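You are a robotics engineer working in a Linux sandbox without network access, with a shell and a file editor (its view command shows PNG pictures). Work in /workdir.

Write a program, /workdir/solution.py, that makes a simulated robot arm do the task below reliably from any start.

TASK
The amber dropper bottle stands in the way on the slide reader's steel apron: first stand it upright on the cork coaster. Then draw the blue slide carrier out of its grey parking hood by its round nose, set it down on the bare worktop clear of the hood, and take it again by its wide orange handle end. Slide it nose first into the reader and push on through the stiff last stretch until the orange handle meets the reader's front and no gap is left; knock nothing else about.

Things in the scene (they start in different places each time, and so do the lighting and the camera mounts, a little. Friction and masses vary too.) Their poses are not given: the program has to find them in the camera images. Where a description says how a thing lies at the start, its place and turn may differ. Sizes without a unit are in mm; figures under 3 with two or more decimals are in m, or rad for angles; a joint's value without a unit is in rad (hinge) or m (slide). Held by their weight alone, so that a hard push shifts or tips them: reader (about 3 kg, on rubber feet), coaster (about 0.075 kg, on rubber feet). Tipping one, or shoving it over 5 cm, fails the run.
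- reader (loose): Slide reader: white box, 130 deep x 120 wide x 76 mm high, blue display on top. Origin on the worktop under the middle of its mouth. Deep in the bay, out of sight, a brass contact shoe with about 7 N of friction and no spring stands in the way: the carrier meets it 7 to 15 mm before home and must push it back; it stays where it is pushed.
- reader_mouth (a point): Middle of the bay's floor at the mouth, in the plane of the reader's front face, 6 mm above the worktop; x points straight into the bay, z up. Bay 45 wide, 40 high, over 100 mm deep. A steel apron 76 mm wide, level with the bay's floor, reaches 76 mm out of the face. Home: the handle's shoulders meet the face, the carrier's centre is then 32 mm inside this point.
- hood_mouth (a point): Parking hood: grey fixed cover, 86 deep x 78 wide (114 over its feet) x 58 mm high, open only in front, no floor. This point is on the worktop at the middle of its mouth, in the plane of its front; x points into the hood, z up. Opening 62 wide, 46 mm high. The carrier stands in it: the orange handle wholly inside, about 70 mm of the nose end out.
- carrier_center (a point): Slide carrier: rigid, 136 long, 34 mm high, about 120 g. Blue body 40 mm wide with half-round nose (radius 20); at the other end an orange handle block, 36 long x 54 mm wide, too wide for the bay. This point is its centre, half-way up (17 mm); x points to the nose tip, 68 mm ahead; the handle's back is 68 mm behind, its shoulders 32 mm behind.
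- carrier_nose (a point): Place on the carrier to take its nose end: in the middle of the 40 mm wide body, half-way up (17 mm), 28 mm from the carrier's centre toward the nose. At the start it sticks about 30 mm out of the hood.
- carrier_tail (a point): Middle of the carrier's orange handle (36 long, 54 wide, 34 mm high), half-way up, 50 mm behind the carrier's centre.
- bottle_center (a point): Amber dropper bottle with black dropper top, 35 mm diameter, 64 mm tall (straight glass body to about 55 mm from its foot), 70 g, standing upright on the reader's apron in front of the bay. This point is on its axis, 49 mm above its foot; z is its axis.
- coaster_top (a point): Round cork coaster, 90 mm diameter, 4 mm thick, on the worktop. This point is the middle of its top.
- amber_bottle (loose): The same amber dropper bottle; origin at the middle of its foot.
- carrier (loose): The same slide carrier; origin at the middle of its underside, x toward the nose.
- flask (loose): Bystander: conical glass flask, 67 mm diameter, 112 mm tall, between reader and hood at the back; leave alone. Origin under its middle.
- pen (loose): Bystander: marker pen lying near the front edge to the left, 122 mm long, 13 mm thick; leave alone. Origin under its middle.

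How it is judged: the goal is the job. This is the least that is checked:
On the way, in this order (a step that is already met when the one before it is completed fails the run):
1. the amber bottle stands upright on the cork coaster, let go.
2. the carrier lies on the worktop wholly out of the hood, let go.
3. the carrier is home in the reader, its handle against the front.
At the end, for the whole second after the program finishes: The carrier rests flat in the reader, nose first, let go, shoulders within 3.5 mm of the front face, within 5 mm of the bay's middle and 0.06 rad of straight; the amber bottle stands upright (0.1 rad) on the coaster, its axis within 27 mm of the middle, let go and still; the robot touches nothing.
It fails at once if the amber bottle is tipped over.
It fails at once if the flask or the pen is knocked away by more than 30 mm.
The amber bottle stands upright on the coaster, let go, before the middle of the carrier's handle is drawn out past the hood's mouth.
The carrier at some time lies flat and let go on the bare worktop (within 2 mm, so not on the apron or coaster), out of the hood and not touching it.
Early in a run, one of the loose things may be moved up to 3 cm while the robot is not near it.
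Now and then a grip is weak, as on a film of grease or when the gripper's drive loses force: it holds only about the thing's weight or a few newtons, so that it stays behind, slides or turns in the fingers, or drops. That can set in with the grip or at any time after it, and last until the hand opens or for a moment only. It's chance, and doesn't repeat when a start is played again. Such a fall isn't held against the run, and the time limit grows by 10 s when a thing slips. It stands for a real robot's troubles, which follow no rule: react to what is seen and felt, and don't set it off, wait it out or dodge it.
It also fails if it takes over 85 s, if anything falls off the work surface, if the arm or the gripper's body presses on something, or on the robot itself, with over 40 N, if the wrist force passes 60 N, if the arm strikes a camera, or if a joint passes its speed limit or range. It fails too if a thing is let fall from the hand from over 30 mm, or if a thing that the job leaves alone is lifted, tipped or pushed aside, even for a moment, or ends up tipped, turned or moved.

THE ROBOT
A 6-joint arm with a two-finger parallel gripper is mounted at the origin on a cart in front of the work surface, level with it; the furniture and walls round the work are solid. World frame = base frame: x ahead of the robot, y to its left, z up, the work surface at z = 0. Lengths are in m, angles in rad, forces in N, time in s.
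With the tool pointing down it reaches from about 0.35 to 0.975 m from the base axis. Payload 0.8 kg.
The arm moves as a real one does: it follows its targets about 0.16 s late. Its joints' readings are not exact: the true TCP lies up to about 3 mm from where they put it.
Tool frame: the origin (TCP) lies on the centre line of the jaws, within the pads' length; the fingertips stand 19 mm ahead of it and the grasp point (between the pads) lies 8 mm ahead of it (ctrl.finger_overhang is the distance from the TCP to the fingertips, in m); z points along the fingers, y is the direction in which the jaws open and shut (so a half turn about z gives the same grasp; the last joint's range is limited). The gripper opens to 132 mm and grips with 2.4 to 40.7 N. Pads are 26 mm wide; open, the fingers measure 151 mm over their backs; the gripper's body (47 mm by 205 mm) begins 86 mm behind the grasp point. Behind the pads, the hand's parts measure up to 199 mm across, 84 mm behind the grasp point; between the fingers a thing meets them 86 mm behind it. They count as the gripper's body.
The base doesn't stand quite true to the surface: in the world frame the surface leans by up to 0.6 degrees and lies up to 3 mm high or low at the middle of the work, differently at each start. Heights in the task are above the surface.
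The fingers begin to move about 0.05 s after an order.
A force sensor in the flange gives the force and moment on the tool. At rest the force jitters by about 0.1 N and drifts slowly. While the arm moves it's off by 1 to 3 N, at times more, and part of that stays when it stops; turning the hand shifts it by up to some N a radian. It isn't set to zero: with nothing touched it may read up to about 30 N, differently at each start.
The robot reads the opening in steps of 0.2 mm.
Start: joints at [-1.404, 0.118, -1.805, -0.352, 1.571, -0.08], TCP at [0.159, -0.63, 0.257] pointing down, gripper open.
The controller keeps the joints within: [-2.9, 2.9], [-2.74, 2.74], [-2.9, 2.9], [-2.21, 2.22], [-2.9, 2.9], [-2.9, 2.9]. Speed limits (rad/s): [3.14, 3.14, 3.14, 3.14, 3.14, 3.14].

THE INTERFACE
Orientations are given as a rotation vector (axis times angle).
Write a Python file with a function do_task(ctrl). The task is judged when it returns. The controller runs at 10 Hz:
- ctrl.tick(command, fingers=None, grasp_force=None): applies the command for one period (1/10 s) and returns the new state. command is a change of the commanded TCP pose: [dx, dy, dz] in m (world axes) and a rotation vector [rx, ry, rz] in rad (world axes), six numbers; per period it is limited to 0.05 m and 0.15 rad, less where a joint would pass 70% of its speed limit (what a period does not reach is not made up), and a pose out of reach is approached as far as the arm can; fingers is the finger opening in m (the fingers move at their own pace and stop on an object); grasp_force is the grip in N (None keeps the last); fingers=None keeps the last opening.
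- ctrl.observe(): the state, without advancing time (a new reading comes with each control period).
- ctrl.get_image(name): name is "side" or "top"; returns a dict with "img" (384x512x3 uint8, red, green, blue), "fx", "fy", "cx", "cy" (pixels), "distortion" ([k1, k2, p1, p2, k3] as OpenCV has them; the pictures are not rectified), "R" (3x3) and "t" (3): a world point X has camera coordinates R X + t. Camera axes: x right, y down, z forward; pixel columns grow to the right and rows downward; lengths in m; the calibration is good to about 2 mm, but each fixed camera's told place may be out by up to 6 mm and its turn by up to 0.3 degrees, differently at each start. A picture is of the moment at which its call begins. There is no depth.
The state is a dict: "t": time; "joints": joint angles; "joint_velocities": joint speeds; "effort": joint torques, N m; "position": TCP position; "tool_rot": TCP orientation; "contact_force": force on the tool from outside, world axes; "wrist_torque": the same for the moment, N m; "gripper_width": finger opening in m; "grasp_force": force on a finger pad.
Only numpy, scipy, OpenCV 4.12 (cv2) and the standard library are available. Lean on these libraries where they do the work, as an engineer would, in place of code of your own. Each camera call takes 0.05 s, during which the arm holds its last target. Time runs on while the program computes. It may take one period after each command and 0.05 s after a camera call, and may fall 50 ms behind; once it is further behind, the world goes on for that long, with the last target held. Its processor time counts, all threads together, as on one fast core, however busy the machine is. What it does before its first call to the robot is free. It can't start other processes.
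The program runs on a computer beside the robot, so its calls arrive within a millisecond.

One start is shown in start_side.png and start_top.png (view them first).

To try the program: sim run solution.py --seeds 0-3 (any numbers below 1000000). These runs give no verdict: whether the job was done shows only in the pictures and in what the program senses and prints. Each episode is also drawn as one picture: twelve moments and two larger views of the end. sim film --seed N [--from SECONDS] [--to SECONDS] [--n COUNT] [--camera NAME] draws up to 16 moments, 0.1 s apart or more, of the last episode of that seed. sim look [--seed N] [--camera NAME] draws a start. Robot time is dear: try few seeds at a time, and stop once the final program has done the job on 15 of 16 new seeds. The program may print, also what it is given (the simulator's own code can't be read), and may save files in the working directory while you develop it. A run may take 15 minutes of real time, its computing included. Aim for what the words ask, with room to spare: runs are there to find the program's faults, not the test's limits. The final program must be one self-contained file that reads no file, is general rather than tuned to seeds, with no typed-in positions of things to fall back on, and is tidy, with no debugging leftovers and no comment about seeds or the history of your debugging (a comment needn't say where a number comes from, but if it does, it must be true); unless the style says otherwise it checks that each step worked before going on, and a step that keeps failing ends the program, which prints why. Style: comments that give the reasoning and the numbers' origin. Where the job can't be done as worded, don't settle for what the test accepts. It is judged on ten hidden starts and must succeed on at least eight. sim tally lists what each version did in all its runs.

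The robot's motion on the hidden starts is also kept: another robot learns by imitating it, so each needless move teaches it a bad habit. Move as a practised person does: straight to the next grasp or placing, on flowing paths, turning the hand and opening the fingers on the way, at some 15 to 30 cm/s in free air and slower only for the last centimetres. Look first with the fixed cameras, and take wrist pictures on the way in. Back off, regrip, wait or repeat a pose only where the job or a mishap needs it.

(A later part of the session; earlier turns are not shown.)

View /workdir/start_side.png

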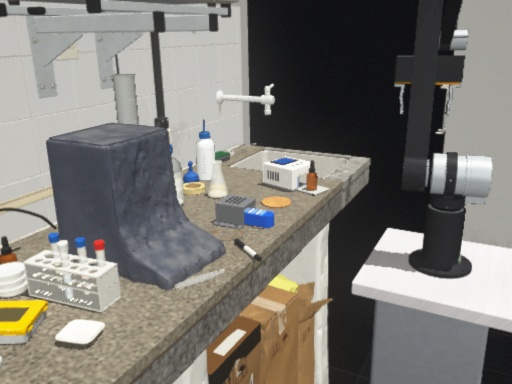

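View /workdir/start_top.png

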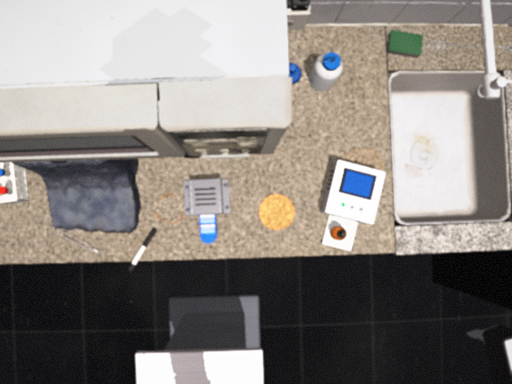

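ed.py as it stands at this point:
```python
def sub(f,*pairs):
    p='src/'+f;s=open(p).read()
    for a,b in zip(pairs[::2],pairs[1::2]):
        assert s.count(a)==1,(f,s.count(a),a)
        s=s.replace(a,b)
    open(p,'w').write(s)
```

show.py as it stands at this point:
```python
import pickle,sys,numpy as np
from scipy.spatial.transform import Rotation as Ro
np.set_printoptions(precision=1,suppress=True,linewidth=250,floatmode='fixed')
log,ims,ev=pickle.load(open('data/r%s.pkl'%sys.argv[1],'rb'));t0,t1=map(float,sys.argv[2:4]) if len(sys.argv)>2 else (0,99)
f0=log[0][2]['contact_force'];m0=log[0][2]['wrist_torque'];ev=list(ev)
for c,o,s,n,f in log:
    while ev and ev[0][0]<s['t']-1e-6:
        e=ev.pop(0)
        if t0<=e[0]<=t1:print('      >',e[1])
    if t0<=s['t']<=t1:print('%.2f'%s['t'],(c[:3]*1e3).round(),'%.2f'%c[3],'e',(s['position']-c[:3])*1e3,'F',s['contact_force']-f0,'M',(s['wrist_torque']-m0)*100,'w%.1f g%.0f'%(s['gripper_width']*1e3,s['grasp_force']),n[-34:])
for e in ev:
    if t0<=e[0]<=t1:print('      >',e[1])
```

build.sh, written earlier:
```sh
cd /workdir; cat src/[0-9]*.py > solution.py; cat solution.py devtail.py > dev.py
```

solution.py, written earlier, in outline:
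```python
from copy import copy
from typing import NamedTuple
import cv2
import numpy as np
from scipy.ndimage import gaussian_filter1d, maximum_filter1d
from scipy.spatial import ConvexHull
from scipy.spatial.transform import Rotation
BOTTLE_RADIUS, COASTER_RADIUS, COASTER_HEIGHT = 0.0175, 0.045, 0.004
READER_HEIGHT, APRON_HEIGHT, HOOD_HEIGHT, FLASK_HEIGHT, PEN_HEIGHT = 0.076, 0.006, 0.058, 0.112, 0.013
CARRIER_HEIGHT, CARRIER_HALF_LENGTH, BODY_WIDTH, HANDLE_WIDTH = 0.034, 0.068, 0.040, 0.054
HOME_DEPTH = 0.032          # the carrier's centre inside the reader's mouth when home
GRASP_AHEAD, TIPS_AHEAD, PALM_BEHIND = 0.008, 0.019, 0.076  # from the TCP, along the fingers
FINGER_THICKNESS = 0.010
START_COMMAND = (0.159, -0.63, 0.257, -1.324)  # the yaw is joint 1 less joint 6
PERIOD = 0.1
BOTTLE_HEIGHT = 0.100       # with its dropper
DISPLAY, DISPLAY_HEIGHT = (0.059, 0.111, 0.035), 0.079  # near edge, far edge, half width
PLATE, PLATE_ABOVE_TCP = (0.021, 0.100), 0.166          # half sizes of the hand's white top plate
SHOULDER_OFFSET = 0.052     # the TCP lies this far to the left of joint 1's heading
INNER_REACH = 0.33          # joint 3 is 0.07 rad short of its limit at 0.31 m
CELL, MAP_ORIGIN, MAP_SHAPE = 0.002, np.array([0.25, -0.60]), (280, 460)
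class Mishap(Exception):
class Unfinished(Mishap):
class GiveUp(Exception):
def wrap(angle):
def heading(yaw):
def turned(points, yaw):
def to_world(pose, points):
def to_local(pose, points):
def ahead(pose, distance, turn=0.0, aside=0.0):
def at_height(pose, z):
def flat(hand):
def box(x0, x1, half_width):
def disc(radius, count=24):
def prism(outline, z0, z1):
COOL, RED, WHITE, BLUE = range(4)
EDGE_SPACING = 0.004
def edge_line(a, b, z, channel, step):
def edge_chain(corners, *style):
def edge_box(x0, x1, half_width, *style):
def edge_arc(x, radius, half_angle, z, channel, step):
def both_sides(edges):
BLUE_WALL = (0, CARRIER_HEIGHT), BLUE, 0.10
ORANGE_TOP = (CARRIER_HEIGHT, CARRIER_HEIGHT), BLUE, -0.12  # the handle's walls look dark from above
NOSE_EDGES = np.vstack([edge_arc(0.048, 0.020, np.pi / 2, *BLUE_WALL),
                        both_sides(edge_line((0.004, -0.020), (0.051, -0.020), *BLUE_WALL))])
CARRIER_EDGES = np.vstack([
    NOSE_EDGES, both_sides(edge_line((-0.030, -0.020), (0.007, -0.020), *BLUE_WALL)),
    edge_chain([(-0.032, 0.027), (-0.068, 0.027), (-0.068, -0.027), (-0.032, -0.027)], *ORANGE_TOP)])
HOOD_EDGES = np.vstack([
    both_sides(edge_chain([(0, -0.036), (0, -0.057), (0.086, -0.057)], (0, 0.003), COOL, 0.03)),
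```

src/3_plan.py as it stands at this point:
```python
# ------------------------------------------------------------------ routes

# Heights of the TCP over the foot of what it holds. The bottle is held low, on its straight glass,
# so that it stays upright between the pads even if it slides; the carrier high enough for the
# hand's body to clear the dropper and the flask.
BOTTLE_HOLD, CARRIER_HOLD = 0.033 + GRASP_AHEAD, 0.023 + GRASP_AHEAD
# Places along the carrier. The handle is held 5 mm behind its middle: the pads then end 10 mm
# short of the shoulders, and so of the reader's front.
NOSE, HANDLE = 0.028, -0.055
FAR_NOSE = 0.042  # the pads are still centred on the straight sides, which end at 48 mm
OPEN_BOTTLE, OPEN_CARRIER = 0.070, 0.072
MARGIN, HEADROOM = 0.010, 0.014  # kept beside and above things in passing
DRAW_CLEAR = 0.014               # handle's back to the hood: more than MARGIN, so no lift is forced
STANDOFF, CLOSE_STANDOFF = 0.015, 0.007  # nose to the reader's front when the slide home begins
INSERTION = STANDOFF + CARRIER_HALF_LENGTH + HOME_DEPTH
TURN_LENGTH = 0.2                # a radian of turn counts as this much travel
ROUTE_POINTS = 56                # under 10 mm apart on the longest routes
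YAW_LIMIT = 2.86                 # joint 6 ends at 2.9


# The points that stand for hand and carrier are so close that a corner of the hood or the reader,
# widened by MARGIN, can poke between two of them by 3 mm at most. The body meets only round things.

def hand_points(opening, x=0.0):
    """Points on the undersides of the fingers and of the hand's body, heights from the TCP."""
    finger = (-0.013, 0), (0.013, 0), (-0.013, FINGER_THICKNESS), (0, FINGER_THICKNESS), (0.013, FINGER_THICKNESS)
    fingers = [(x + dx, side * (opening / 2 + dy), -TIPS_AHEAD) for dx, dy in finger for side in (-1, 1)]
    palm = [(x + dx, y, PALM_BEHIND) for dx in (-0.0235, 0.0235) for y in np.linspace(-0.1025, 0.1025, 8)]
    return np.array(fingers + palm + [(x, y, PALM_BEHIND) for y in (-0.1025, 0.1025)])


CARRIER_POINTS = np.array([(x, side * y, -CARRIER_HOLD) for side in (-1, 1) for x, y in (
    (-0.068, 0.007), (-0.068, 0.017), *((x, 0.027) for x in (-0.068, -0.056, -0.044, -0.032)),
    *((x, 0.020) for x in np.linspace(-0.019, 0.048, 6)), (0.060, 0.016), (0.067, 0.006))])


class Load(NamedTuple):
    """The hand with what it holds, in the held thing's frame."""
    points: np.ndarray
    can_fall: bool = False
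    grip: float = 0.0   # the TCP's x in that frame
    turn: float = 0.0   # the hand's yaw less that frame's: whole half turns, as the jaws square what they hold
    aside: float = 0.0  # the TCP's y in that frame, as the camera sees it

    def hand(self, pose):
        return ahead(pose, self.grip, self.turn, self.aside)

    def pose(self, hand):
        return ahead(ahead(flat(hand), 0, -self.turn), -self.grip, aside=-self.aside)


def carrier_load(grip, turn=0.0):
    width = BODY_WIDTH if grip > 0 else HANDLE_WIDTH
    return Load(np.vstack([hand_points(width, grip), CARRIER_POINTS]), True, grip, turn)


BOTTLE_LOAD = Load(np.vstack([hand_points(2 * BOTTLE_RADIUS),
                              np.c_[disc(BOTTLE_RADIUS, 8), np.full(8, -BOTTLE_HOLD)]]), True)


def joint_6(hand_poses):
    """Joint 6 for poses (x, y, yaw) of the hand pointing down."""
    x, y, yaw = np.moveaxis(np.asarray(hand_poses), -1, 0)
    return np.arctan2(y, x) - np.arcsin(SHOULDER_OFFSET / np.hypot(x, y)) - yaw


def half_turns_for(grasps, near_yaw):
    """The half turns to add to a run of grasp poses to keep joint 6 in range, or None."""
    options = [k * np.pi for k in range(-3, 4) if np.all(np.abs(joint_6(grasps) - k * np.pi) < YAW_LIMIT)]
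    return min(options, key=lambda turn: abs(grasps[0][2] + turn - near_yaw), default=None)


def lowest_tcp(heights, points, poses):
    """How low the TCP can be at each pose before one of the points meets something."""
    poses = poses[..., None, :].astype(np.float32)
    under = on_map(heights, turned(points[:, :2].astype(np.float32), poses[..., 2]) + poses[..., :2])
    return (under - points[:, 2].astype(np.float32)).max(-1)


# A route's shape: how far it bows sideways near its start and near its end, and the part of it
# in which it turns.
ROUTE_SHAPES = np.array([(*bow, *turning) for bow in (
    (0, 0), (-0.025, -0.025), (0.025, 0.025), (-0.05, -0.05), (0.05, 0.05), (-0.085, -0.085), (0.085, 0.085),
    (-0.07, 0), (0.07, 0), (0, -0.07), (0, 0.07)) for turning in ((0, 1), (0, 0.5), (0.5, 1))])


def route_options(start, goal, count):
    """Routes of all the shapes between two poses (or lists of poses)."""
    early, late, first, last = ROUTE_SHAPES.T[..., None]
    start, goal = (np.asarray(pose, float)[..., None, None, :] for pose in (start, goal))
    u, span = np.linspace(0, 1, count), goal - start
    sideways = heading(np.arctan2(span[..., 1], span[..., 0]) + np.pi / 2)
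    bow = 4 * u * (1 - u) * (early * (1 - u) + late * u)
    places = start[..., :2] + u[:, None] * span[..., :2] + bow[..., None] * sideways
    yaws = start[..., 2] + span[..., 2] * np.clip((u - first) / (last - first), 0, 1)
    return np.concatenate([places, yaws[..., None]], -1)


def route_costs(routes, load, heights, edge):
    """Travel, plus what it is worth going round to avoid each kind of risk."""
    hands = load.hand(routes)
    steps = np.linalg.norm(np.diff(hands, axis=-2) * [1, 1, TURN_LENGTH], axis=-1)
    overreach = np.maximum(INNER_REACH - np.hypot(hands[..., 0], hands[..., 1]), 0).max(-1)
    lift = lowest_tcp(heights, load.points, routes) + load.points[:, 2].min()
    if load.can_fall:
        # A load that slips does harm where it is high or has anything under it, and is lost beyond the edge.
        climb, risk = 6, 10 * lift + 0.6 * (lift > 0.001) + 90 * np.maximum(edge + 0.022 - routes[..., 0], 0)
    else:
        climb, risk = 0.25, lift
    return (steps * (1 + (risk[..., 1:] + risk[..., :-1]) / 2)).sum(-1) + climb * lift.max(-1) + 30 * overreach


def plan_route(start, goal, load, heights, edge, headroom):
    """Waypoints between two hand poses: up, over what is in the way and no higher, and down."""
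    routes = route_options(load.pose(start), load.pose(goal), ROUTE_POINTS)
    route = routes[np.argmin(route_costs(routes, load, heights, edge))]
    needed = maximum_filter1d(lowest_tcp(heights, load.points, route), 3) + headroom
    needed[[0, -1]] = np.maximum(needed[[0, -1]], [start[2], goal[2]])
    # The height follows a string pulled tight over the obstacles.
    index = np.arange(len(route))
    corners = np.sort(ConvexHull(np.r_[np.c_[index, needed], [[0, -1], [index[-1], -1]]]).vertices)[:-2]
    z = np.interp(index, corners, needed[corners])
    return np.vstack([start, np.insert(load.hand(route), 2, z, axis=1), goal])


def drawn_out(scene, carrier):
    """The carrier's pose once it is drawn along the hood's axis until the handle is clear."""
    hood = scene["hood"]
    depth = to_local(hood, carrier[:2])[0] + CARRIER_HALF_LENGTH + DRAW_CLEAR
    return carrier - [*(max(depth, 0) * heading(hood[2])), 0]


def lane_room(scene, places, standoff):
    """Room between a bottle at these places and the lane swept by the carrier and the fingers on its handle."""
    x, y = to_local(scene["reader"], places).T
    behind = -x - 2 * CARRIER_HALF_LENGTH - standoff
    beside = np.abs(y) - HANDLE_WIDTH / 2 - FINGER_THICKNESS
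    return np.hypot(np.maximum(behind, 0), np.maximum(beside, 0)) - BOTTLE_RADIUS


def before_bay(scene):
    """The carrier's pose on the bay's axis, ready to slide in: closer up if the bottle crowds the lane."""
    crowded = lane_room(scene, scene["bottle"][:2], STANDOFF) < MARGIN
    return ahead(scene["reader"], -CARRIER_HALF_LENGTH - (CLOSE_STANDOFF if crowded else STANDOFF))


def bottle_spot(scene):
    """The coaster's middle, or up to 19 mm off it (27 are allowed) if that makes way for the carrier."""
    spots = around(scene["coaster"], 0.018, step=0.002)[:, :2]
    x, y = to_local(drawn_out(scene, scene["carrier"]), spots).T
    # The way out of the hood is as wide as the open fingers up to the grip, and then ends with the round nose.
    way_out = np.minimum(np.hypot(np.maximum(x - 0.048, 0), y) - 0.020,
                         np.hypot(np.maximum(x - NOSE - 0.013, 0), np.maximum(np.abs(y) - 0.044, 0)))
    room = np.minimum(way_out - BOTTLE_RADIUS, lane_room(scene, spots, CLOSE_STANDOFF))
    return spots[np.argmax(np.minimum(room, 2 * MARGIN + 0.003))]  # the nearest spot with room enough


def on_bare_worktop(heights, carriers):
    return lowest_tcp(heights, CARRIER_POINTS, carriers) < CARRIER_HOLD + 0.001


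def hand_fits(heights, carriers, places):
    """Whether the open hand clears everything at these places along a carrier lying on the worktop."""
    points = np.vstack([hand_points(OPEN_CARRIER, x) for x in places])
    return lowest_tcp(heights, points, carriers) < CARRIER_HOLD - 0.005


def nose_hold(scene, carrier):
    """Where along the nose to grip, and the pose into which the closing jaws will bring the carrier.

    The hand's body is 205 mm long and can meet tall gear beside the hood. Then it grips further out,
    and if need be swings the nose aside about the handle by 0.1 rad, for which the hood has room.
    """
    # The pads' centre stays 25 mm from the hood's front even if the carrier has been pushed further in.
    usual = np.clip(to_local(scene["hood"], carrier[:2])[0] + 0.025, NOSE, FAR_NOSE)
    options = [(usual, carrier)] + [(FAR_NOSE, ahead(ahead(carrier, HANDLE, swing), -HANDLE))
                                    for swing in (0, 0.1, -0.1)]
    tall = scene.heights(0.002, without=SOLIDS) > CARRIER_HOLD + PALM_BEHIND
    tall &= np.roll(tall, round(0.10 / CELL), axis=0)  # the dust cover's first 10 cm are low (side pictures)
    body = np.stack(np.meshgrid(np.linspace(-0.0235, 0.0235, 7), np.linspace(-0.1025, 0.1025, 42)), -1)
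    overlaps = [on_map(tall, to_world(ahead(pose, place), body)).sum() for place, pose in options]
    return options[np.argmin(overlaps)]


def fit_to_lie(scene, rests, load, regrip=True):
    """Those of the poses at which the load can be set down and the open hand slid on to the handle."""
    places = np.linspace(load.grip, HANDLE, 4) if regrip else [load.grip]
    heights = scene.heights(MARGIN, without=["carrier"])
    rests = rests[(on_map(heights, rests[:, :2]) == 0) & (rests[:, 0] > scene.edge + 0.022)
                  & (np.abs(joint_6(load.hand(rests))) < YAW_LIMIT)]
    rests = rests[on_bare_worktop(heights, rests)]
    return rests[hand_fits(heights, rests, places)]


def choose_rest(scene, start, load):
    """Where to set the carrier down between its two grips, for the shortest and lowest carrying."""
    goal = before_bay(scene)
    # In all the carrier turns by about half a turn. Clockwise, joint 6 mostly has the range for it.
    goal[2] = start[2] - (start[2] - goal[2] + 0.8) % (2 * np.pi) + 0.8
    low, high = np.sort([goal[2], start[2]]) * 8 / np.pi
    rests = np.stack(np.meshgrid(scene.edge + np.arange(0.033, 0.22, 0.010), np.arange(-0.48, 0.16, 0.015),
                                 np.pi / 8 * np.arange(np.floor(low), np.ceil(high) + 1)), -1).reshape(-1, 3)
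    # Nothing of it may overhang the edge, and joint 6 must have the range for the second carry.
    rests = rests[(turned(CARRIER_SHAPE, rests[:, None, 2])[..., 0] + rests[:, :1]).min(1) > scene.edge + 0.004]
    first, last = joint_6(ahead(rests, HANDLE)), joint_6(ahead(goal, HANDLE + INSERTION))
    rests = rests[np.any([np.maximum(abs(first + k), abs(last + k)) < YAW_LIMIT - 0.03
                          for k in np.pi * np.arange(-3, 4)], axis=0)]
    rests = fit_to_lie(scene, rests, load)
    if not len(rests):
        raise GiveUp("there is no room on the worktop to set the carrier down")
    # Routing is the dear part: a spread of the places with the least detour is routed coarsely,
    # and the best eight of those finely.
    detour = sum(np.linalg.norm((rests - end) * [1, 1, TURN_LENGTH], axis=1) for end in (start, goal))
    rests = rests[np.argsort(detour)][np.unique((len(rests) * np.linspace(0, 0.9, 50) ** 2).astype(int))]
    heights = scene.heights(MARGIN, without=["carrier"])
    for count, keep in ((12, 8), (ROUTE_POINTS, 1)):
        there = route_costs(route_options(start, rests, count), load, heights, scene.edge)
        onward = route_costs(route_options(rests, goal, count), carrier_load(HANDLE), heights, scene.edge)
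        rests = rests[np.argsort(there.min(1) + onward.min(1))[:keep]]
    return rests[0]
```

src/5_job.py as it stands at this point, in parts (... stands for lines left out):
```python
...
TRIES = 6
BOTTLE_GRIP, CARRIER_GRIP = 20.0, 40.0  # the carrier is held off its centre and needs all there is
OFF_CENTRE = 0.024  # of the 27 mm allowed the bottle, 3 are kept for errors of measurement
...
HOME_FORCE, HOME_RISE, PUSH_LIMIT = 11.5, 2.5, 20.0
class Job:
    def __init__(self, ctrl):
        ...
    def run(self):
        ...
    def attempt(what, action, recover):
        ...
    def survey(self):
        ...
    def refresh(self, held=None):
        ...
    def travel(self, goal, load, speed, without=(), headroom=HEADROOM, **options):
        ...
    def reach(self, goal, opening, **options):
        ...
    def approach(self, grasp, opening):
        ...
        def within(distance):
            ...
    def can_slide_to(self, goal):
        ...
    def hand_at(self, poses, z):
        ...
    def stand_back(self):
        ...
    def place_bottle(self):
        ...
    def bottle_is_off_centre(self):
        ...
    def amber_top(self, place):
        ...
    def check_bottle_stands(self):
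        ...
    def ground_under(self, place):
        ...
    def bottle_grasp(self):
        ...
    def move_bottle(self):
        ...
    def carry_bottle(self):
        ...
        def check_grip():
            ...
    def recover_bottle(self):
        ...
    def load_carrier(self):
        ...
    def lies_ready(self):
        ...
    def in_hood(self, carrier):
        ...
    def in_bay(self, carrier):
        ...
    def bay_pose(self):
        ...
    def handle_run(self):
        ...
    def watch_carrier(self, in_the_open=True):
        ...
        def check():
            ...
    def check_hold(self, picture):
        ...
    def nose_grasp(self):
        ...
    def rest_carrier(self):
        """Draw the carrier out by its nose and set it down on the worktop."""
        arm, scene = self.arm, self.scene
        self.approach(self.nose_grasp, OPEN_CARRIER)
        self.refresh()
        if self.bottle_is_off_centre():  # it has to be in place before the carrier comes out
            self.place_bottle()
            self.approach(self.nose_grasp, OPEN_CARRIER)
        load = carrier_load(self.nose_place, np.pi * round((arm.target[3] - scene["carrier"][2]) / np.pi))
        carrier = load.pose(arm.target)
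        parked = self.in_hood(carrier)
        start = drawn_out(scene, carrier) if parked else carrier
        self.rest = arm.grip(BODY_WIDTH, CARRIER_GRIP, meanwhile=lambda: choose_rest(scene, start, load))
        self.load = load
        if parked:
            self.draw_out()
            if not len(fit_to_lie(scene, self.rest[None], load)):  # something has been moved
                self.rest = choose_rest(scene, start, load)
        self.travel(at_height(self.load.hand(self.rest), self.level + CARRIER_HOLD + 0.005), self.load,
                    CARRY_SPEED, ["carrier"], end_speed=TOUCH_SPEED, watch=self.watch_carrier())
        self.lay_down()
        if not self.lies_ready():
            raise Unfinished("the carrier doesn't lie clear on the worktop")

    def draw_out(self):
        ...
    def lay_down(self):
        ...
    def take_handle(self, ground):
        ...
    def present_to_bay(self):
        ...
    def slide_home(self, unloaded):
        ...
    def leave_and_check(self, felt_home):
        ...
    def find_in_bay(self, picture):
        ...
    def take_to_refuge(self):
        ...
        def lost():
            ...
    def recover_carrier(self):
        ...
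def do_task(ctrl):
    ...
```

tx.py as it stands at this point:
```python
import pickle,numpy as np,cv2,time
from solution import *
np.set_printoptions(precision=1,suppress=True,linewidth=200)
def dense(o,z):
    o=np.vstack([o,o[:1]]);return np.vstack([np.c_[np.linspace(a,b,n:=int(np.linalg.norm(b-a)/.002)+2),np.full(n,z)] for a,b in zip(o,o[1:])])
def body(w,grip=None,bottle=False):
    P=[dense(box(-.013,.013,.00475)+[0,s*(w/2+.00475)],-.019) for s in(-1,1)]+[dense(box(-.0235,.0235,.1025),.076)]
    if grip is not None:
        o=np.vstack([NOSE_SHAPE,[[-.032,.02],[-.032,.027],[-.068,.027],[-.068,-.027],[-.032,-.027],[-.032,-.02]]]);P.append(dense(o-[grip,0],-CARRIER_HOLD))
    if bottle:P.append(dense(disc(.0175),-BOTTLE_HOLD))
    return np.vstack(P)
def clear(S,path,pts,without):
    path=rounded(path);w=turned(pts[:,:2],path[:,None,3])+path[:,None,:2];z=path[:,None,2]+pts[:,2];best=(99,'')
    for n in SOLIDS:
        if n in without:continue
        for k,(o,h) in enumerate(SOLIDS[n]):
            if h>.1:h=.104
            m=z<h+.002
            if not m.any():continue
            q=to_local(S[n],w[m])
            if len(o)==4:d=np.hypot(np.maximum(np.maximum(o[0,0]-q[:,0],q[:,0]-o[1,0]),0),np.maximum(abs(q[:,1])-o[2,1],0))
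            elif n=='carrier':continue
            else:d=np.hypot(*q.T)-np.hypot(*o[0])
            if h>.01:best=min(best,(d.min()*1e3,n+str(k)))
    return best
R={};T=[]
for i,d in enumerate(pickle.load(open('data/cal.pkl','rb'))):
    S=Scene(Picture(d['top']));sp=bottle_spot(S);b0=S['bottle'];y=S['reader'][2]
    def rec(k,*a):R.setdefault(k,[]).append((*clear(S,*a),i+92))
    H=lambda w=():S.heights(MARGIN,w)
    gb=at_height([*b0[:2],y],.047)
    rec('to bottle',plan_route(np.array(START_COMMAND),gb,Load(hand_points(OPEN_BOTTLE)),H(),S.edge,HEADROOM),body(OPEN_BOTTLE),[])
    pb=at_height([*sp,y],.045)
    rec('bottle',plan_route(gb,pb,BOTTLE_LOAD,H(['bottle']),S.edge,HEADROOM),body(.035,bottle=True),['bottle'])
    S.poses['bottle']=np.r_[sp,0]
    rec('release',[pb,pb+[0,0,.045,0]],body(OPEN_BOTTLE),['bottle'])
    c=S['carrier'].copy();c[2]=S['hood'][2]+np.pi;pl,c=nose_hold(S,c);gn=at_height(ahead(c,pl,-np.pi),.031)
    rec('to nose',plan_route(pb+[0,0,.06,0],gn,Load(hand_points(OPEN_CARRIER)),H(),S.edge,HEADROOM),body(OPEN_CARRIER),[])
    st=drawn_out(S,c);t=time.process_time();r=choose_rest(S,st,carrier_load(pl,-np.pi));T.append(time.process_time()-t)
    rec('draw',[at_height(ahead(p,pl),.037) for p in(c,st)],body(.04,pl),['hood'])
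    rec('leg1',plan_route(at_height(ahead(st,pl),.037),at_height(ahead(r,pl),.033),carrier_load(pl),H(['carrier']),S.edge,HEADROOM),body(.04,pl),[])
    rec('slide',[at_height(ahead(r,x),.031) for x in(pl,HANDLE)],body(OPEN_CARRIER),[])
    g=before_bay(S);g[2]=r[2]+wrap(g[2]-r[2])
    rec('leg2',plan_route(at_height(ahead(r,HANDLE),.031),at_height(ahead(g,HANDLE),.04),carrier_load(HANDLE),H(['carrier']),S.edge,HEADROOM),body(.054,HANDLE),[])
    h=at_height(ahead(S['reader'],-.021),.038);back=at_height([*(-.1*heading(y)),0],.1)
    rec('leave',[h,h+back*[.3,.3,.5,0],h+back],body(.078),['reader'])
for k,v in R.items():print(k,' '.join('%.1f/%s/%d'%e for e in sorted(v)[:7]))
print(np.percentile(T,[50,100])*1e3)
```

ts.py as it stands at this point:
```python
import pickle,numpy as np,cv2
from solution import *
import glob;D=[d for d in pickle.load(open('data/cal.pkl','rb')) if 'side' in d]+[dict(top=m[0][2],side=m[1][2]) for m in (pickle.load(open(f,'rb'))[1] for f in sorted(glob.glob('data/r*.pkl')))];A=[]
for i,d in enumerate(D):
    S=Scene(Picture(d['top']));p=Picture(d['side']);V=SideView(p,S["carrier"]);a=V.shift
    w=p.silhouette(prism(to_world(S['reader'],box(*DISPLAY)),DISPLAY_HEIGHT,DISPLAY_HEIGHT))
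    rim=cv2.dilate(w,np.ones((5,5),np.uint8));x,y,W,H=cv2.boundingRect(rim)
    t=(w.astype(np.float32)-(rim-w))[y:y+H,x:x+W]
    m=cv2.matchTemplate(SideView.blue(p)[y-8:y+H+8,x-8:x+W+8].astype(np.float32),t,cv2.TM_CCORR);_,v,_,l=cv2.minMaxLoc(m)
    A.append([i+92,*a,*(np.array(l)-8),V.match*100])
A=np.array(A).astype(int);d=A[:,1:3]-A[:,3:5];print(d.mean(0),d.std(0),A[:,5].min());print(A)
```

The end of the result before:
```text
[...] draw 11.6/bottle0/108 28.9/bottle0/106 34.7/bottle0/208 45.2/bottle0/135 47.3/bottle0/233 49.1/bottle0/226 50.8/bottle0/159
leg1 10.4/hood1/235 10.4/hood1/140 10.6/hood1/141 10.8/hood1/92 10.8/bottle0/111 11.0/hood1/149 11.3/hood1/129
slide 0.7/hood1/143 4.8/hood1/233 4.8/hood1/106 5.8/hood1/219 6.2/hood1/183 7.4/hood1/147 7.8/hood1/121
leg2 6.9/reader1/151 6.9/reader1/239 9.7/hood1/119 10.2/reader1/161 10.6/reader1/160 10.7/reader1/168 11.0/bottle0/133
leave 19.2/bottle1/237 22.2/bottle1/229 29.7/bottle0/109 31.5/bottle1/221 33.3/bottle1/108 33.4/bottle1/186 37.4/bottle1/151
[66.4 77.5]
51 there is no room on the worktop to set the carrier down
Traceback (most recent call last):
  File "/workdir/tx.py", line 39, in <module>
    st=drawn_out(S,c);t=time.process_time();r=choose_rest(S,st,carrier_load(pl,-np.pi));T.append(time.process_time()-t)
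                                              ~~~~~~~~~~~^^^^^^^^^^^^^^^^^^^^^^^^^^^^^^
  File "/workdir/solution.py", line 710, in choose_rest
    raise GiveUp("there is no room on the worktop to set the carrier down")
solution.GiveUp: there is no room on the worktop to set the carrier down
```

```bash
cd /workdir && cat > tn.py <<'E'
import pickle,numpy as np,cv2
import solution as M
from solution import *
o=M.fit_to_lie;N=[];T=[]
def w(S,r,l,**k):
    x=o(S,r,l,**k);N.append((len(x),len(o(S,r,l,regrip=False)),i));return x
M.fit_to_lie=w;SS=[]
for i,d in enumerate(pickle.load(open('data/cal.pkl','rb'))):
    S=Scene(Picture(d['top']));S.poses['bottle']=np.r_[bottle_spot(S),0];c=S['carrier'].copy();c[2]%=2*np.pi;SS.append(S)
    try:choose_rest(S,drawn_out(S,c),carrier_load(NOSE,-np.pi))
    except GiveUp:pass
N.sort();print(N[:14])
for n in N[:6]:
    S=SS[n[2]];h=(np.sqrt(S.heights(0)/.112)*255).astype(np.uint8);h[int((S.edge-.25)/CELL)]=255;T.append(cv2.resize(h[50:260,30:420][::-1,::-1],None,fx=1.5,fy=1.5))
cv2.imwrite('T.png',np.vstack([np.hstack(T[:3]),np.hstack(T[3:])]))
E
python3 tn.py
```

View /workdir/T.png

```text
[(0, 38, 51), (2, 43, 49), (4, 59, 23), (7, 27, 63), (9, 17, 0), (9, 20, 81), (9, 64, 138), (10, 69, 136), (13, 60, 29), (14, 57, 42), (19, 44, 53), (21, 50, 52), (23, 97, 69), (24, 63, 31)]
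```

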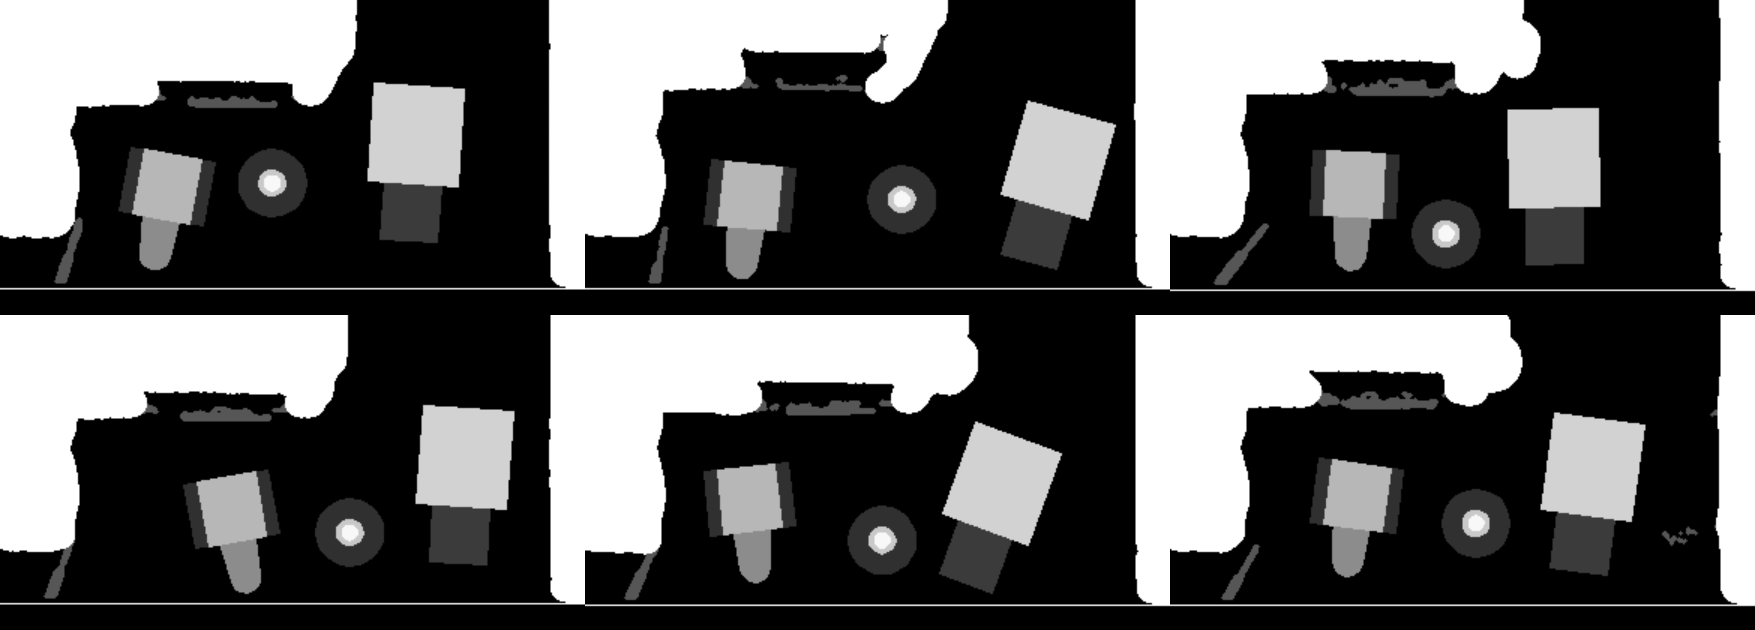

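```bash
cd /workdir && python3 - <<'E'
from ed import sub
s=open('src/3_plan.py').read();a=s.index('def hand_fits');b=s.index('def nose_hold')
s=s[:a]+s[b:];open('src/3_plan.py','w').write(s)
sub('3_plan.py','''def fit_to_lie(scene, rests, load, regrip=True):
    """Those of the poses at which the load can be set down and the open hand slid on to the handle."""
    places = np.linspace(load.grip, HANDLE, 4) if regrip else [load.grip]
''','''def fit_to_lie(scene, rests, load, regrip=True, spare=0.005):
    """Those of the poses at which the load can be set down and the open hand slid on to the handle.

    The hand may come lower than planned by the spare height, as it does when the grip is weak.
    """
    places = np.linspace(load.grip, HANDLE, 4) if regrip else [load.grip]
''','''    return rests[hand_fits(heights, rests, places)]''','''    hands = np.vstack([hand_points(OPEN_CARRIER, x) for x in places])
    return rests[lowest_tcp(heights, hands, rests) < CARRIER_HOLD - spare]''',
'''    rests = fit_to_lie(scene, rests, load)
''','''    roomy = fit_to_lie(scene, rests, load)
    rests = roomy if len(roomy) else fit_to_lie(scene, rests, load, spare=0)
''')
sub('5_job.py','self.rest[None], load))','self.rest[None], load, spare=0))')
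E
sh build.sh; python3 tx.py; python3 tp.py | head -1; sim run dev.py --seeds 33,143
```

```text
to bottle 10.7/bottle1/208 11.6/bottle1/125 11.6/bottle0/92 11.7/bottle0/121 11.7/bottle1/235 11.8/bottle0/123 11.9/bottle1/224
bottle 10.3/reader1/216 10.4/reader1/133 10.8/reader1/203 12.8/reader1/116 13.0/reader1/102 13.1/reader1/200 13.5/reader1/147
release 22.2/reader1/204 25.4/hood1/189 28.5/reader1/209 29.4/reader1/200 31.1/reader1/138 31.4/reader1/147 32.4/reader1/236
to nose 10.8/bottle1/118 11.2/hood1/120 11.2/bottle1/123 11.5/hood1/173 11.6/bottle1/128 11.7/hood1/215 11.7/bottle1/141
draw 11.6/bottle0/108 28.9/bottle0/106 34.7/bottle0/208 45.2/bottle0/135 47.3/bottle0/233 49.1/bottle0/226 50.8/bottle0/159
leg1 10.4/hood1/235 11.0/hood1/233 11.0/hood1/149 11.1/hood1/169 11.2/hood1/92 11.3/hood1/153 11.4/hood1/183
slide 9.5/hood1/126 10.2/hood1/230 11.3/hood1/124 11.4/hood1/173 11.6/hood1/217 11.6/hood1/214 11.7/hood1/134
leg2 6.9/reader1/151 6.9/reader1/239 9.5/bottle0/230 9.7/bottle0/109 10.4/reader1/208 10.9/bottle0/139 10.9/reader1/168
leave 19.2/bottle1/237 22.2/bottle1/229 29.7/bottle0/109 31.5/bottle1/221 33.3/bottle1/108 33.4/bottle1/186 37.4/bottle1/151
[ 98.4 117.5]
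[ 0.092  0.02   0.024  0.034 -2.823  0.001  0.026  0.041  0.002  0.022  0.03   0.115  0.176]
seed 33: ran (23.67 s, 0.07 s of it while the program computed)
  peaks (forces smoothed over 0.04 s; joint_speed as a share of its limit): {'wrist_N': 20.15, 'joint_speed': 0.34}
  printed:
    22.3 The carrier is home (gap seen: 0.2 mm).
    hold ['[29.1 -0.7]', '[29.3  0.5]', '[-52.1   2.8]'] land ['43.8', '31.9', '38.2'] offset [ -2.4   0.3   0.  -14.6]
    blue ['[1 1]'] 0/13 0/12 0/12 0/23 0/23 0/23 | amber 54.0@47.4 69.0@62.2 69.0@61.3 68.0@60.3 66.0@59.7 50.0@61.2
    weak [] stalls [(9.4, 0.17)]
    log 2426
seed 143: ran (23.45 s)
  peaks (forces smoothed over 0.04 s; joint_speed as a share of its limit): {'wrist_N': 14.32, 'joint_speed': 0.34}
  printed:
    22.1 The carrier is home (gap seen: -0.7 mm).
    hold ['[29.5 -0.8]', '[29.8  0.7]', '[-53.4   2.6]'] land ['47.7', '30.3', '34.5'] offset [ -2.1   1.9   0.  -15.8]
    blue ['[-1 -2]'] 0/14 0/13 0/12 0/22 0/25 0/22 | amber 60.0@47.8 70.0@58.9 75.0@61.7 73.0@60.7 72.0@60.0 60.0@64.0
    weak [] stalls [(17.1, 0.2)]
    log 9108
seed 33 drawn, picture: /workdir/pics/film_61_33.png
seed 143 drawn, picture: /workdir/pics/film_61_143.png
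2 run
```

```bash
cd /workdir && cat > ty.py <<'E'
exec(open('tx.py').read().split('R={}')[0].replace('path=rounded(path);','path=np.array(path);'))
import glob
out={}
for f in sorted(glob.glob('data/r*.pkl')):
    if f[6:10] in('1252','2507','9033','8138','5438'):continue
    log,ims,ev=pickle.load(open(f,'rb'));S=Scene(Picture(ims[0][2]))
    S.follow(Picture(ims[-2][2]),'coaster');b=[e[1] for e in ev if 'BOTTLE' in e[1] and 'seen 1.00' in e[1]][-1]
    bp=np.array(b.split('] [')[1].split(']')[0].split(),float)/1e3;b0=S['bottle'].copy()
    for l0,l in zip(log,log[1:]):
        n=l[3];st=l[2]
        if 'follow' not in n or 'draw_out' in n or 'leave' in n:continue
        def P(l):
            a=Rotation.from_rotvec(l[2]['tool_rot']).as_matrix();return np.r_[l[2]['position'],l[0][3]+wrap(np.arctan2(a[1,0],a[0,0])-l[0][3])]+l[1]
        path=np.linspace(P(l0),P(l),5);w=st['gripper_width'];held=l[4]==0
        if 'bottle' in n: k='bottle';pts=body(w,bottle=held);wo=['bottle']
        else:
            S.poses['bottle']=bp;wo=[];k='empty'
            if held:
                g=NOSE if w<.047 else -.052;k='leg1' if g>0 else 'leg2';pts=body(w,g)
                if k=='leg1' or round((l[0][3]-S['reader'][2])/np.pi)%2 and 0:pass
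                c=[e for e in ev if 'CARRIER' in e[1] and e[0]<st['t'] and 'seen 0.00' not in e[1]][-1];cy=float(c[1].split('] [')[1].split(']')[0].split()[2])/1e3
                hy=[x for x in log if x[2]['t']>=c[0]][0][0][3]
                if abs(wrap(cy-hy))>1.5:path[:,3]+=np.pi
            else:pts=body(w)
        c=clear(S,path,pts,wo);key=(k,f[6:10]);out[key]=min(out.get(key,(99,)),(c[0],c[1],st['t']))
for k in('bottle','empty','leg1','leg2'):print(k,' '.join('%.1f/%s/%.1f/%s'%e for e in sorted((*v,q[1]) for q,v in out.items() if q[0]==k)[:7]))
E
python3 ty.py
```

```text
bottle 11.8/reader1/5.9/3490 13.3/reader1/4.2/0020 14.2/reader1/3.8/5452 14.3/reader1/4.8/9108 15.3/hood1/9.7/1014 15.9/hood1/9.5/8356 16.6/reader1/4.3/4263
empty -10.4/bottle0/7.5/1014 -7.7/bottle1/11.8/3080 -2.9/bottle0/7.1/8356 4.5/bottle1/12.9/4263 5.6/hood1/8.9/4787 5.7/bottle1/12.6/1360 6.8/hood1/8.8/3151
leg1 0.0/hood1/10.1/1896 0.0/hood1/10.1/7415 0.0/hood1/10.2/3080 0.0/hood1/10.8/7664 7.9/hood1/10.5/2426 7.9/hood1/11.2/3563 8.0/hood1/10.9/9377
leg2 -9.8/bottle0/21.9/3080 -6.7/bottle0/19.8/8109 0.0/reader1/18.5/2663 6.8/reader1/25.4/1014 7.5/bottle0/17.6/9377 8.7/bottle0/17.0/4787 9.7/reader1/17.4/0765
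```

```bash
cd /workdir && python3 show.py 8109 18.9 20.9 | cut -c1-130; python3 show.py 3080 20.5 23 | cut -c1-130;python3 show.py 3080 9.6 12.3 | grep -v "PLATE\|READER"| cut -c1-130; python3 show.py 8109 0 30 | grep BOTTLE | cut -c1-100
```

```text
18.90 [ 459.0 -295.0  122.0] -3.29 e [ 3.0 -4.2 20.7] F [1.5 0.7 0.3] M [36.9 21.0 24.2] w53.9 g40 load_carrier/present_to_bay/fol
19.00 [ 459.0 -295.0  111.0] -3.29 e [ 3.0 -4.7 22.6] F [ 2.5  2.0 -1.5] M [36.0 20.0 24.0] w53.9 g40 load_carrier/present_to_bay/
19.10 [ 459.0 -295.0   99.0] -3.29 e [ 0.4 -3.0 19.5] F [ 1.5  2.6 -1.9] M [41.8 25.6 24.7] w53.9 g40 load_carrier/present_to_bay/
19.20 [ 459.0 -294.0   87.0] -3.29 e [ 0.6 -3.5 19.8] F [ 1.7  2.1 -1.5] M [38.8 21.0 24.8] w53.9 g40 load_carrier/present_to_bay/
19.30 [ 459.0 -294.0   75.0] -3.29 e [ 0.7 -3.9 20.1] F [ 2.2  2.0 -0.4] M [37.9 21.0 24.1] w53.9 g40 load_carrier/present_to_bay/
19.40 [ 460.0 -294.0   63.0] -3.29 e [ 0.9 -3.7 20.1] F [ 2.7  1.5 -1.3] M [39.0 21.0 24.2] w53.9 g40 load_carrier/present_to_bay/
      > blue_below 0/52
19.55 [ 460.0 -294.0   51.0] -3.29 e [ 0.2 -3.2 16.0] F [ 2.0  1.0 -1.3] M [38.9 24.2 22.0] w53.9 g40 load_carrier/present_to_bay/
19.65 [ 460.0 -294.0   43.0] -3.29 e [ 0.8 -2.8 15.0] F [ 2.4  2.0 -1.7] M [37.1 19.7 23.7] w53.9 g40 load_carrier/present_to_bay/
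19.75 [ 460.0 -294.0   39.0] -3.29 e [-0.2 -1.2  8.9] F [ 2.6  0.2 -3.2] M [38.9 18.8 24.0] w53.9 g40 load_carrier/present_to_bay/
19.85 [ 460.0 -294.0   38.0] -3.29 e [-0.2 -0.7  4.7] F [ 2.5  1.3 -1.8] M [38.8 20.8 24.5] w53.9 g40 arrier/present_to_bay/w/touc
19.95 [ 460.0 -294.0   36.0] -3.29 e [ 0.4 -0.7  3.7] F [ 2.0  1.1 -0.8] M [39.0 15.6 23.5] w53.9 g40 arrier/present_to_bay/w/touc
20.05 [ 460.0 -294.0   35.0] -3.29 e [ 1.5 -1.1  4.4] F [1.4 1.6 0.3] M [35.9  9.8 24.3] w53.9 g40 arrier/present_to_bay/w/touch_d
20.15 [ 460.0 -294.0   39.0] -3.29 e [ 2.2 -1.0 -0.4] F [2.0 1.6 0.6] M [29.5  0.6 22.4] w53.9 g40 arrier/present_to_bay/w/touch_d
      > touch_down 39.4
20.25 [ 460.0 -294.0   41.0] -3.29 e [ 2.1 -0.9 -2.5] F [2.1 0.7 0.8] M [23.5 -7.3 21.1] w53.9 g40 load_carrier/present_to_bay
20.35 [ 465.0 -294.0   42.0] -3.29 e [-3.2  1.0 -2.4] F [2.4 0.9 1.8] M [ 19.0 -12.9  19.0] w53.9 g40 load_carrier/slide_home
20.45 [ 471.0 -295.0   42.0] -3.29 e [-9.1  2.4 -2.7] F [0.8 0.5 2.7] M [ 17.0 -14.3  15.9] w53.9 g40 load_carrier/slide_home
20.55 [ 477.0 -296.0   42.0] -3.29 e [-11.7   3.2  -2.0] F [1.4 0.9 1.1] M [31.9  2.8 22.0] w53.9 g40 load_carrier/slide_home
20.65 [ 483.0 -297.0   42.0] -3.29 e [-11.6   4.1  -1.8] F [ 1.1  1.8 -0.2] M [37.3 12.0 23.8] w53.9 g40 load_carrier/slide_home
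20.75 [ 489.0 -298.0   42.0] -3.29 e [-11.3   3.5  -1.4] F [ 2.1  1.4 -0.8] M [38.8 15.7 24.6] w53.9 g40 load_carrier/slide_home
20.85 [ 499.0 -300.0   42.0] -3.29 e [-15.9   2.5  -1.1] F [ 2.0  1.1 -0.6] M [40.6 18.1 25.4] w53.9 g40 load_carrier/slide_home
20.55 [444.0 -23.0  67.0] 1.47 e [1.1 6.0 2.4] F [ 1.6  3.2 -1.3] M [-17.6  -5.0  19.4] w72.1 g0 andle/approach/reach/travel/follo
20.65 [444.0 -25.0  67.0] 1.54 e [0.9 4.9 2.8] F [ 1.4  2.5 -1.4] M [-18.2  -5.6  18.3] w72.1 g0 andle/approach/reach/travel/follo
20.75 [444.0 -26.0  63.0] 1.58 e [0.8 3.8 6.5] F [ 1.1  3.1 -2.1] M [-17.7  -6.1  16.8] w72.1 g0 andle/approach/reach/travel/follo
20.85 [444.0 -27.0  52.0] 1.59 e [ 2.4  2.4 16.1] F [ 1.3  2.6 -0.6] M [-17.7  -6.4  16.3] w72.1 g0 andle/approach/reach/travel/fo
20.95 [444.0 -27.0  42.0] 1.60 e [ 4.5  1.2 21.1] F [ 0.6  3.3 -0.7] M [-16.6  -6.9  14.9] w72.1 g0 andle/approach/reach/travel/fo
21.05 [444.0 -27.0  35.0] 1.60 e [ 4.9  0.5 18.5] F [ 0.6  3.3 -1.0] M [-15.8  -7.6  15.0] w72.1 g0 andle/approach/reach/travel/fo
21.15 [444.0 -27.0  33.0] 1.60 e [ 4.2  0.4 12.2] F [2.0 2.3 0.1] M [-16.1  -8.4  15.3] w72.1 g0 andle/approach/reach/travel/follo
21.25 [444.0 -27.0  33.0] 1.60 e [2.6 0.2 6.1] F [ 1.9  3.9 -1.0] M [-16.6  -7.0  15.0] w72.1 g0 arrier/take_handle/approach/settl
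21.35 [444.0 -27.0  33.0] 1.60 e [ 1.5 -0.0  3.2] F [ 1.4  3.1 -1.1] M [-16.6  -7.3  15.8] w72.1 g0 arrier/take_handle/approach/se
21.45 [444.0 -27.0  33.0] 1.60 e [ 1.0 -0.2  2.0] F [ 1.3  3.0 -0.3] M [-17.5  -8.8  15.4] w72.1 g0 arrier/take_handle/approach/se
21.55 [444.0 -27.0  33.0] 1.60 e [ 0.4 -0.3  1.2] F [ 1.3  3.0 -1.3] M [-17.0  -7.7  15.6] w67.6 g0 load_carrier/take_handle/grip
21.65 [444.0 -27.0  33.0] 1.60 e [ 0.4 -0.5  1.0] F [ 0.9  3.6 -0.8] M [-16.7  -6.1  16.2] w53.9 g40 load_carrier/take_handle/grip
21.75 [444.0 -27.0  33.0] 1.60 e [ 0.4 -0.5  1.0] F [0.8 3.4 0.2] M [-16.0   0.0  15.6] w53.9 g40 load_carrier/take_handle/grip
21.85 [443.0 -27.0  36.0] 1.59 e [ 0.7 -0.1 -2.5] F [0.9 3.5 0.3] M [-15.7   0.1  15.8] w53.9 g40 rrier/present_to_bay/travel/foll
21.95 [441.0 -30.0  45.0] 1.58 e [  0.9   2.6 -11.2] F [ 1.6  3.7 -1.9] M [-20.0 -17.0  11.3] w53.9 g40 rrier/present_to_bay/trave
22.05 [435.0 -39.0  53.0] 1.54 e [  2.7   8.9 -15.1] F [ 1.4  4.7 -4.4] M [-23.0  -3.3  14.7] w53.9 g40 rrier/present_to_bay/trave
22.15 [426.0 -51.0  62.0] 1.48 e [  9.8  16.3 -13.7] F [ 2.1  3.0 -1.8] M [-25.3 -14.4  15.3] w53.9 g40 rrier/present_to_bay/trave
      > blue_below 0/15
22.30 [418.0 -64.0  71.0] 1.42 e [  9.1  19.4 -12.7] F [ 1.5  4.2 -4.5] M [-18.6  -9.5  15.9] w53.9 g40 rrier/present_to_bay/trave
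22.40 [410.0 -76.0  81.0] 1.35 e [  9.9  20.8 -14.8] F [ 2.1  2.8 -4.0] M [-28.8  -4.9  17.8] w53.9 g40 rrier/present_to_bay/trave
22.50 [403.0 -88.0  90.0] 1.28 e [ 10.2  21.8 -15.6] F [ 3.3  3.4 -3.7] M [-24.0  -5.2  18.8] w53.9 g40 rrier/present_to_bay/trave
22.60 [ 396.0 -100.0  100.0] 1.21 e [  9.5  21.4 -16.2] F [ 1.3  3.1 -3.4] M [-27.4  -2.3  19.1] w53.9 g40 rrier/present_to_bay/tr
22.70 [ 391.0 -112.0  111.0] 1.14 e [  8.6  21.1 -16.7] F [ 1.8  1.5 -4.2] M [-26.4  -1.5  19.9] w53.9 g40 rrier/present_to_bay/tr
22.80 [ 386.0 -123.0  121.0] 1.07 e [  6.5  21.2 -18.4] F [ 2.1  2.8 -1.8] M [-25.4  -3.1  19.8] w53.9 g40 rrier/present_to_bay/tr
22.90 [ 382.0 -134.0  132.0] 0.99 e [  2.0  22.0 -22.6] F [ 1.8  1.6 -3.7] M [-26.9   1.3  20.4] w53.9 g40 rrier/present_to_bay/tr
      > blue_below 0/77
9.70 [500.0  -9.0  31.0] -0.18 e [ 0.1 -0.1  0.8] F [ 2.1  0.5 -0.9] M [-7.7  6.1 18.3] w67.6 g0 load_carrier/rest_carrier/grip
9.80 [500.0  -9.0  31.0] -0.18 e [-0.0 -0.4  0.6] F [ 1.8  1.1 -0.6] M [-8.1  5.2 17.8] w49.7 g0 load_carrier/rest_carrier/grip
9.90 [500.0  -9.0  31.0] -0.18 e [-0.1 -0.4  0.6] F [ 1.8  1.0 -0.5] M [-7.2  8.9 18.5] w39.9 g40 load_carrier/rest_carrier/grip
10.00 [500.0  -9.0  31.0] -0.18 e [-0.1 -0.4  0.6] F [ 1.9  1.3 -0.5] M [-7.1  7.7 18.9] w39.9 g40 load_carrier/rest_carrier/grip
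10.10 [498.0  -8.0  33.0] -0.18 e [ 2.3 -0.9 -1.7] F [ 2.5  1.5 -0.2] M [-7.9 -0.8 18.5] w40.0 g8 rrier/rest_carrier/draw_out/foll
10.20 [496.0  -8.0  33.0] -0.18 e [ 3.3 -1.4 -2.1] F [ 2.8  0.6 -0.7] M [-8.9 -3.3 19.0] w40.0 g7 over_carrier/take_to_refuge/foll
10.30 [495.0  -8.0  33.0] -0.18 e [ 1.3 -1.9 -2.3] F [ 2.9  0.2 -1.1] M [-8.2  0.2 18.4] w40.0 g7 over_carrier/take_to_refuge/foll
10.40 [495.0  -8.0  32.0] -0.18 e [-0.7 -1.7 -0.9] F [ 2.5  0.8 -1.7] M [-7.9  3.8 18.4] w40.0 g7 over_carrier/lay_down/w/touch_do
10.50 [495.0  -8.0  30.0] -0.18 e [-1.1 -1.6  0.5] F [ 2.6  0.9 -1.5] M [-8.7  3.6 18.8] w40.0 g7 over_carrier/lay_down/w/touch_do
10.60 [495.0  -8.0  29.0] -0.18 e [-1.1 -1.6  2.0] F [ 2.3  0.6 -1.8] M [-11.1   9.6  17.7] w40.0 g7 over_carrier/lay_down/w/touch
10.70 [495.0  -8.0  28.0] -0.18 e [-0.5 -1.4  3.8] F [ 1.8  0.7 -1.5] M [-10.9  11.5  17.3] w40.0 g7 over_carrier/lay_down/w/touch
10.80 [495.0  -8.0  26.0] -0.18 e [ 0.8 -1.3  5.2] F [ 1.5  0.8 -0.5] M [-10.0  12.2  16.6] w40.0 g7 over_carrier/lay_down/w/touch
10.90 [495.0  -8.0  25.0] -0.18 e [ 1.0 -1.4  5.0] F [ 1.9  1.2 -1.0] M [-12.2   5.8  17.2] w40.0 g7 over_carrier/lay_down/w/touch
11.00 [495.0  -8.0  23.0] -0.18 e [ 0.8 -1.4  4.3] F [ 2.2  0.9 -0.2] M [-12.6   6.6  15.8] w40.0 g7 over_carrier/lay_down/w/touch
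11.10 [495.0  -8.0  22.0] -0.18 e [ 0.8 -1.4  3.8] F [ 1.8  0.6 -0.4] M [-13.3   5.0  16.1] w40.0 g7 over_carrier/lay_down/w/touch
11.20 [495.0  -9.0  26.0] -0.18 e [-0.9  0.1 -1.9] F [ 2.2  0.8 -1.0] M [-11.3   2.7  17.2] w40.0 g7 carrier/lay_down/w/touch_down
      > touch_down None
11.30 [495.0  -9.0  26.0] -0.18 e [-1.0  0.4 -2.0] F [ 2.5  0.5 -1.1] M [-6.9  6.1 18.2] w44.5 g0 recover_carrier/lay_down/release
11.40 [495.0  -9.0  26.0] -0.18 e [-2.1  0.3 -2.8] F [ 1.8  0.4 -1.4] M [-9.0  7.6 17.5] w62.4 g0 recover_carrier/lay_down/release
11.50 [495.0  -9.0  26.0] -0.18 e [-2.0  0.4 -2.7] F [ 2.0  0.8 -1.1] M [-6.9  5.8 17.5] w70.8 g0 recover_carrier/lay_down/release
      > fit ['COASTER_EDGES'] [ 464.5 -111.9    0. ] d[0.5 0.2 0. ] sup 1.00 seen 0.74
      > fit ['BOTTLE_EDGES'] [ 464.3 -114.  -334.1] d[ 1.4 -1.5 -0. ] sup 1.00 seen 0.46
      > fit ['CARRIER_EDGES'] [  512.5   -15.9 -3329.4] d[0. 0. 0.] sup 0.00 seen 0.00
      > check_hold [28.  0.]
11.65 [494.0  -9.0  29.0] -0.17 e [-1.2  0.2 -4.9] F [ 2.3  0.3 -1.2] M [-7.7  5.7 18.1] w71.9 g0 rrier/rest_carrier/approach/foll
11.75 [493.0  -9.0  31.0] -0.17 e [ 0.1 -0.2 -4.1] F [ 3.0  0.4 -1.2] M [-7.1  5.3 16.9] w71.9 g0 rrier/rest_carrier/approach/foll
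11.85 [493.0  -9.0  31.0] -0.17 e [ 0.5 -0.3 -1.0] F [ 1.5  0.5 -1.0] M [-8.1  6.3 17.8] w72.1 g0 rrier/rest_carrier/approach/sett
      > fit ['COASTER_EDGES'] [ 464.5 -112.     0. ] d[0.5 0.1 0. ] sup 1.00 seen 0.74
      > fit ['BOTTLE_EDGES'] [ 464.2 -113.9 -334.1] d[ 1.2 -1.4 -0. ] sup 1.00 seen 0.46
      > fit ['CARRIER_EDGES'] [  512.5   -15.9 -3329.4] d[0. 0. 0.] sup 0.00 seen 0.00
      > fit ['CARRIER_EDGES'] [  512.5   -15.9 -3329.4] d[0. 0. 0.] sup 0.00 seen 0.00
12.00 [493.0  -9.0  31.0] -0.17 e [ 0.4 -0.3  0.6] F [ 2.2  0.9 -1.0] M [-7.3  6.8 18.3] w67.6 g0 load_carrier/rest_carrier/grip
12.10 [493.0  -9.0  31.0] -0.17 e [ 0.5 -0.4  0.9] F [ 1.6  1.0 -1.2] M [-7.5  6.0 17.4] w49.7 g0 load_carrier/rest_carrier/grip
12.20 [493.0  -9.0  31.0] -0.17 e [ 0.4 -0.4  0.9] F [ 2.2  0.9 -1.2] M [-7.7  5.2 18.6] w39.9 g40 load_carrier/rest_carrier/grip
12.30 [493.0  -9.0  31.0] -0.17 e [ 0.4 -0.4  0.9] F [ 1.8  0.9 -1.4] M [-8.4  5.4 18.1] w39.9 g40 load_carrier/rest_carrier/grip
      > fit ['BOTTLE_EDGES'] [ 538.5 -315.3    0. ] d[-1.5  0.7  0. ] sup 1.00 seen 1.00
      > fit ['BOTTLE_EDGES'] [ 453.5 -228.    -0. ] d[-0.5  0.  -0. ] sup 0.21 seen 1.00
      > fit ['BOTTLE_EDGES'] [ 538.5 -315.3    0. ] d[ 0.   0.1 -0. ] sup 1.00 seen 1.00
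      > fit ['BOTTLE_EDGES'] [ 437.  -271.9 -162.9] d[0. 0. 0.] sup 0.00 seen 0.00
      > fit ['BOTTLE_EDGES'] [ 427.6 -267.7 -162.9] d[ 2.6  0.2 -0. ] sup 1.00 seen 0.12
      > fit ['BOTTLE_EDGES'] [ 437.8 -274.3 -162.9] d[ 0.8 -2.4  0. ] sup 1.00 seen 1.00
      > fit ['BOTTLE_EDGES'] [ 437.9 -274.3 -162.9] d[0.1 0.  0. ] sup 1.00 seen 1.00
      > fit ['BOTTLE_EDGES'] [ 437.9 -274.3 -162.9] d[0. 0. 0.] sup 1.00 seen 1.00
      > fit ['BOTTLE_EDGES'] [ 436.8 -274.7 -162.9] d[-1.1 -0.4  0. ] sup 1.00 seen 0.17
      > fit ['BOTTLE_EDGES'] [ 434.2 -273.4 -162.9] d[-3.7  0.9 -0. ] sup 1.00 seen 0.25
```

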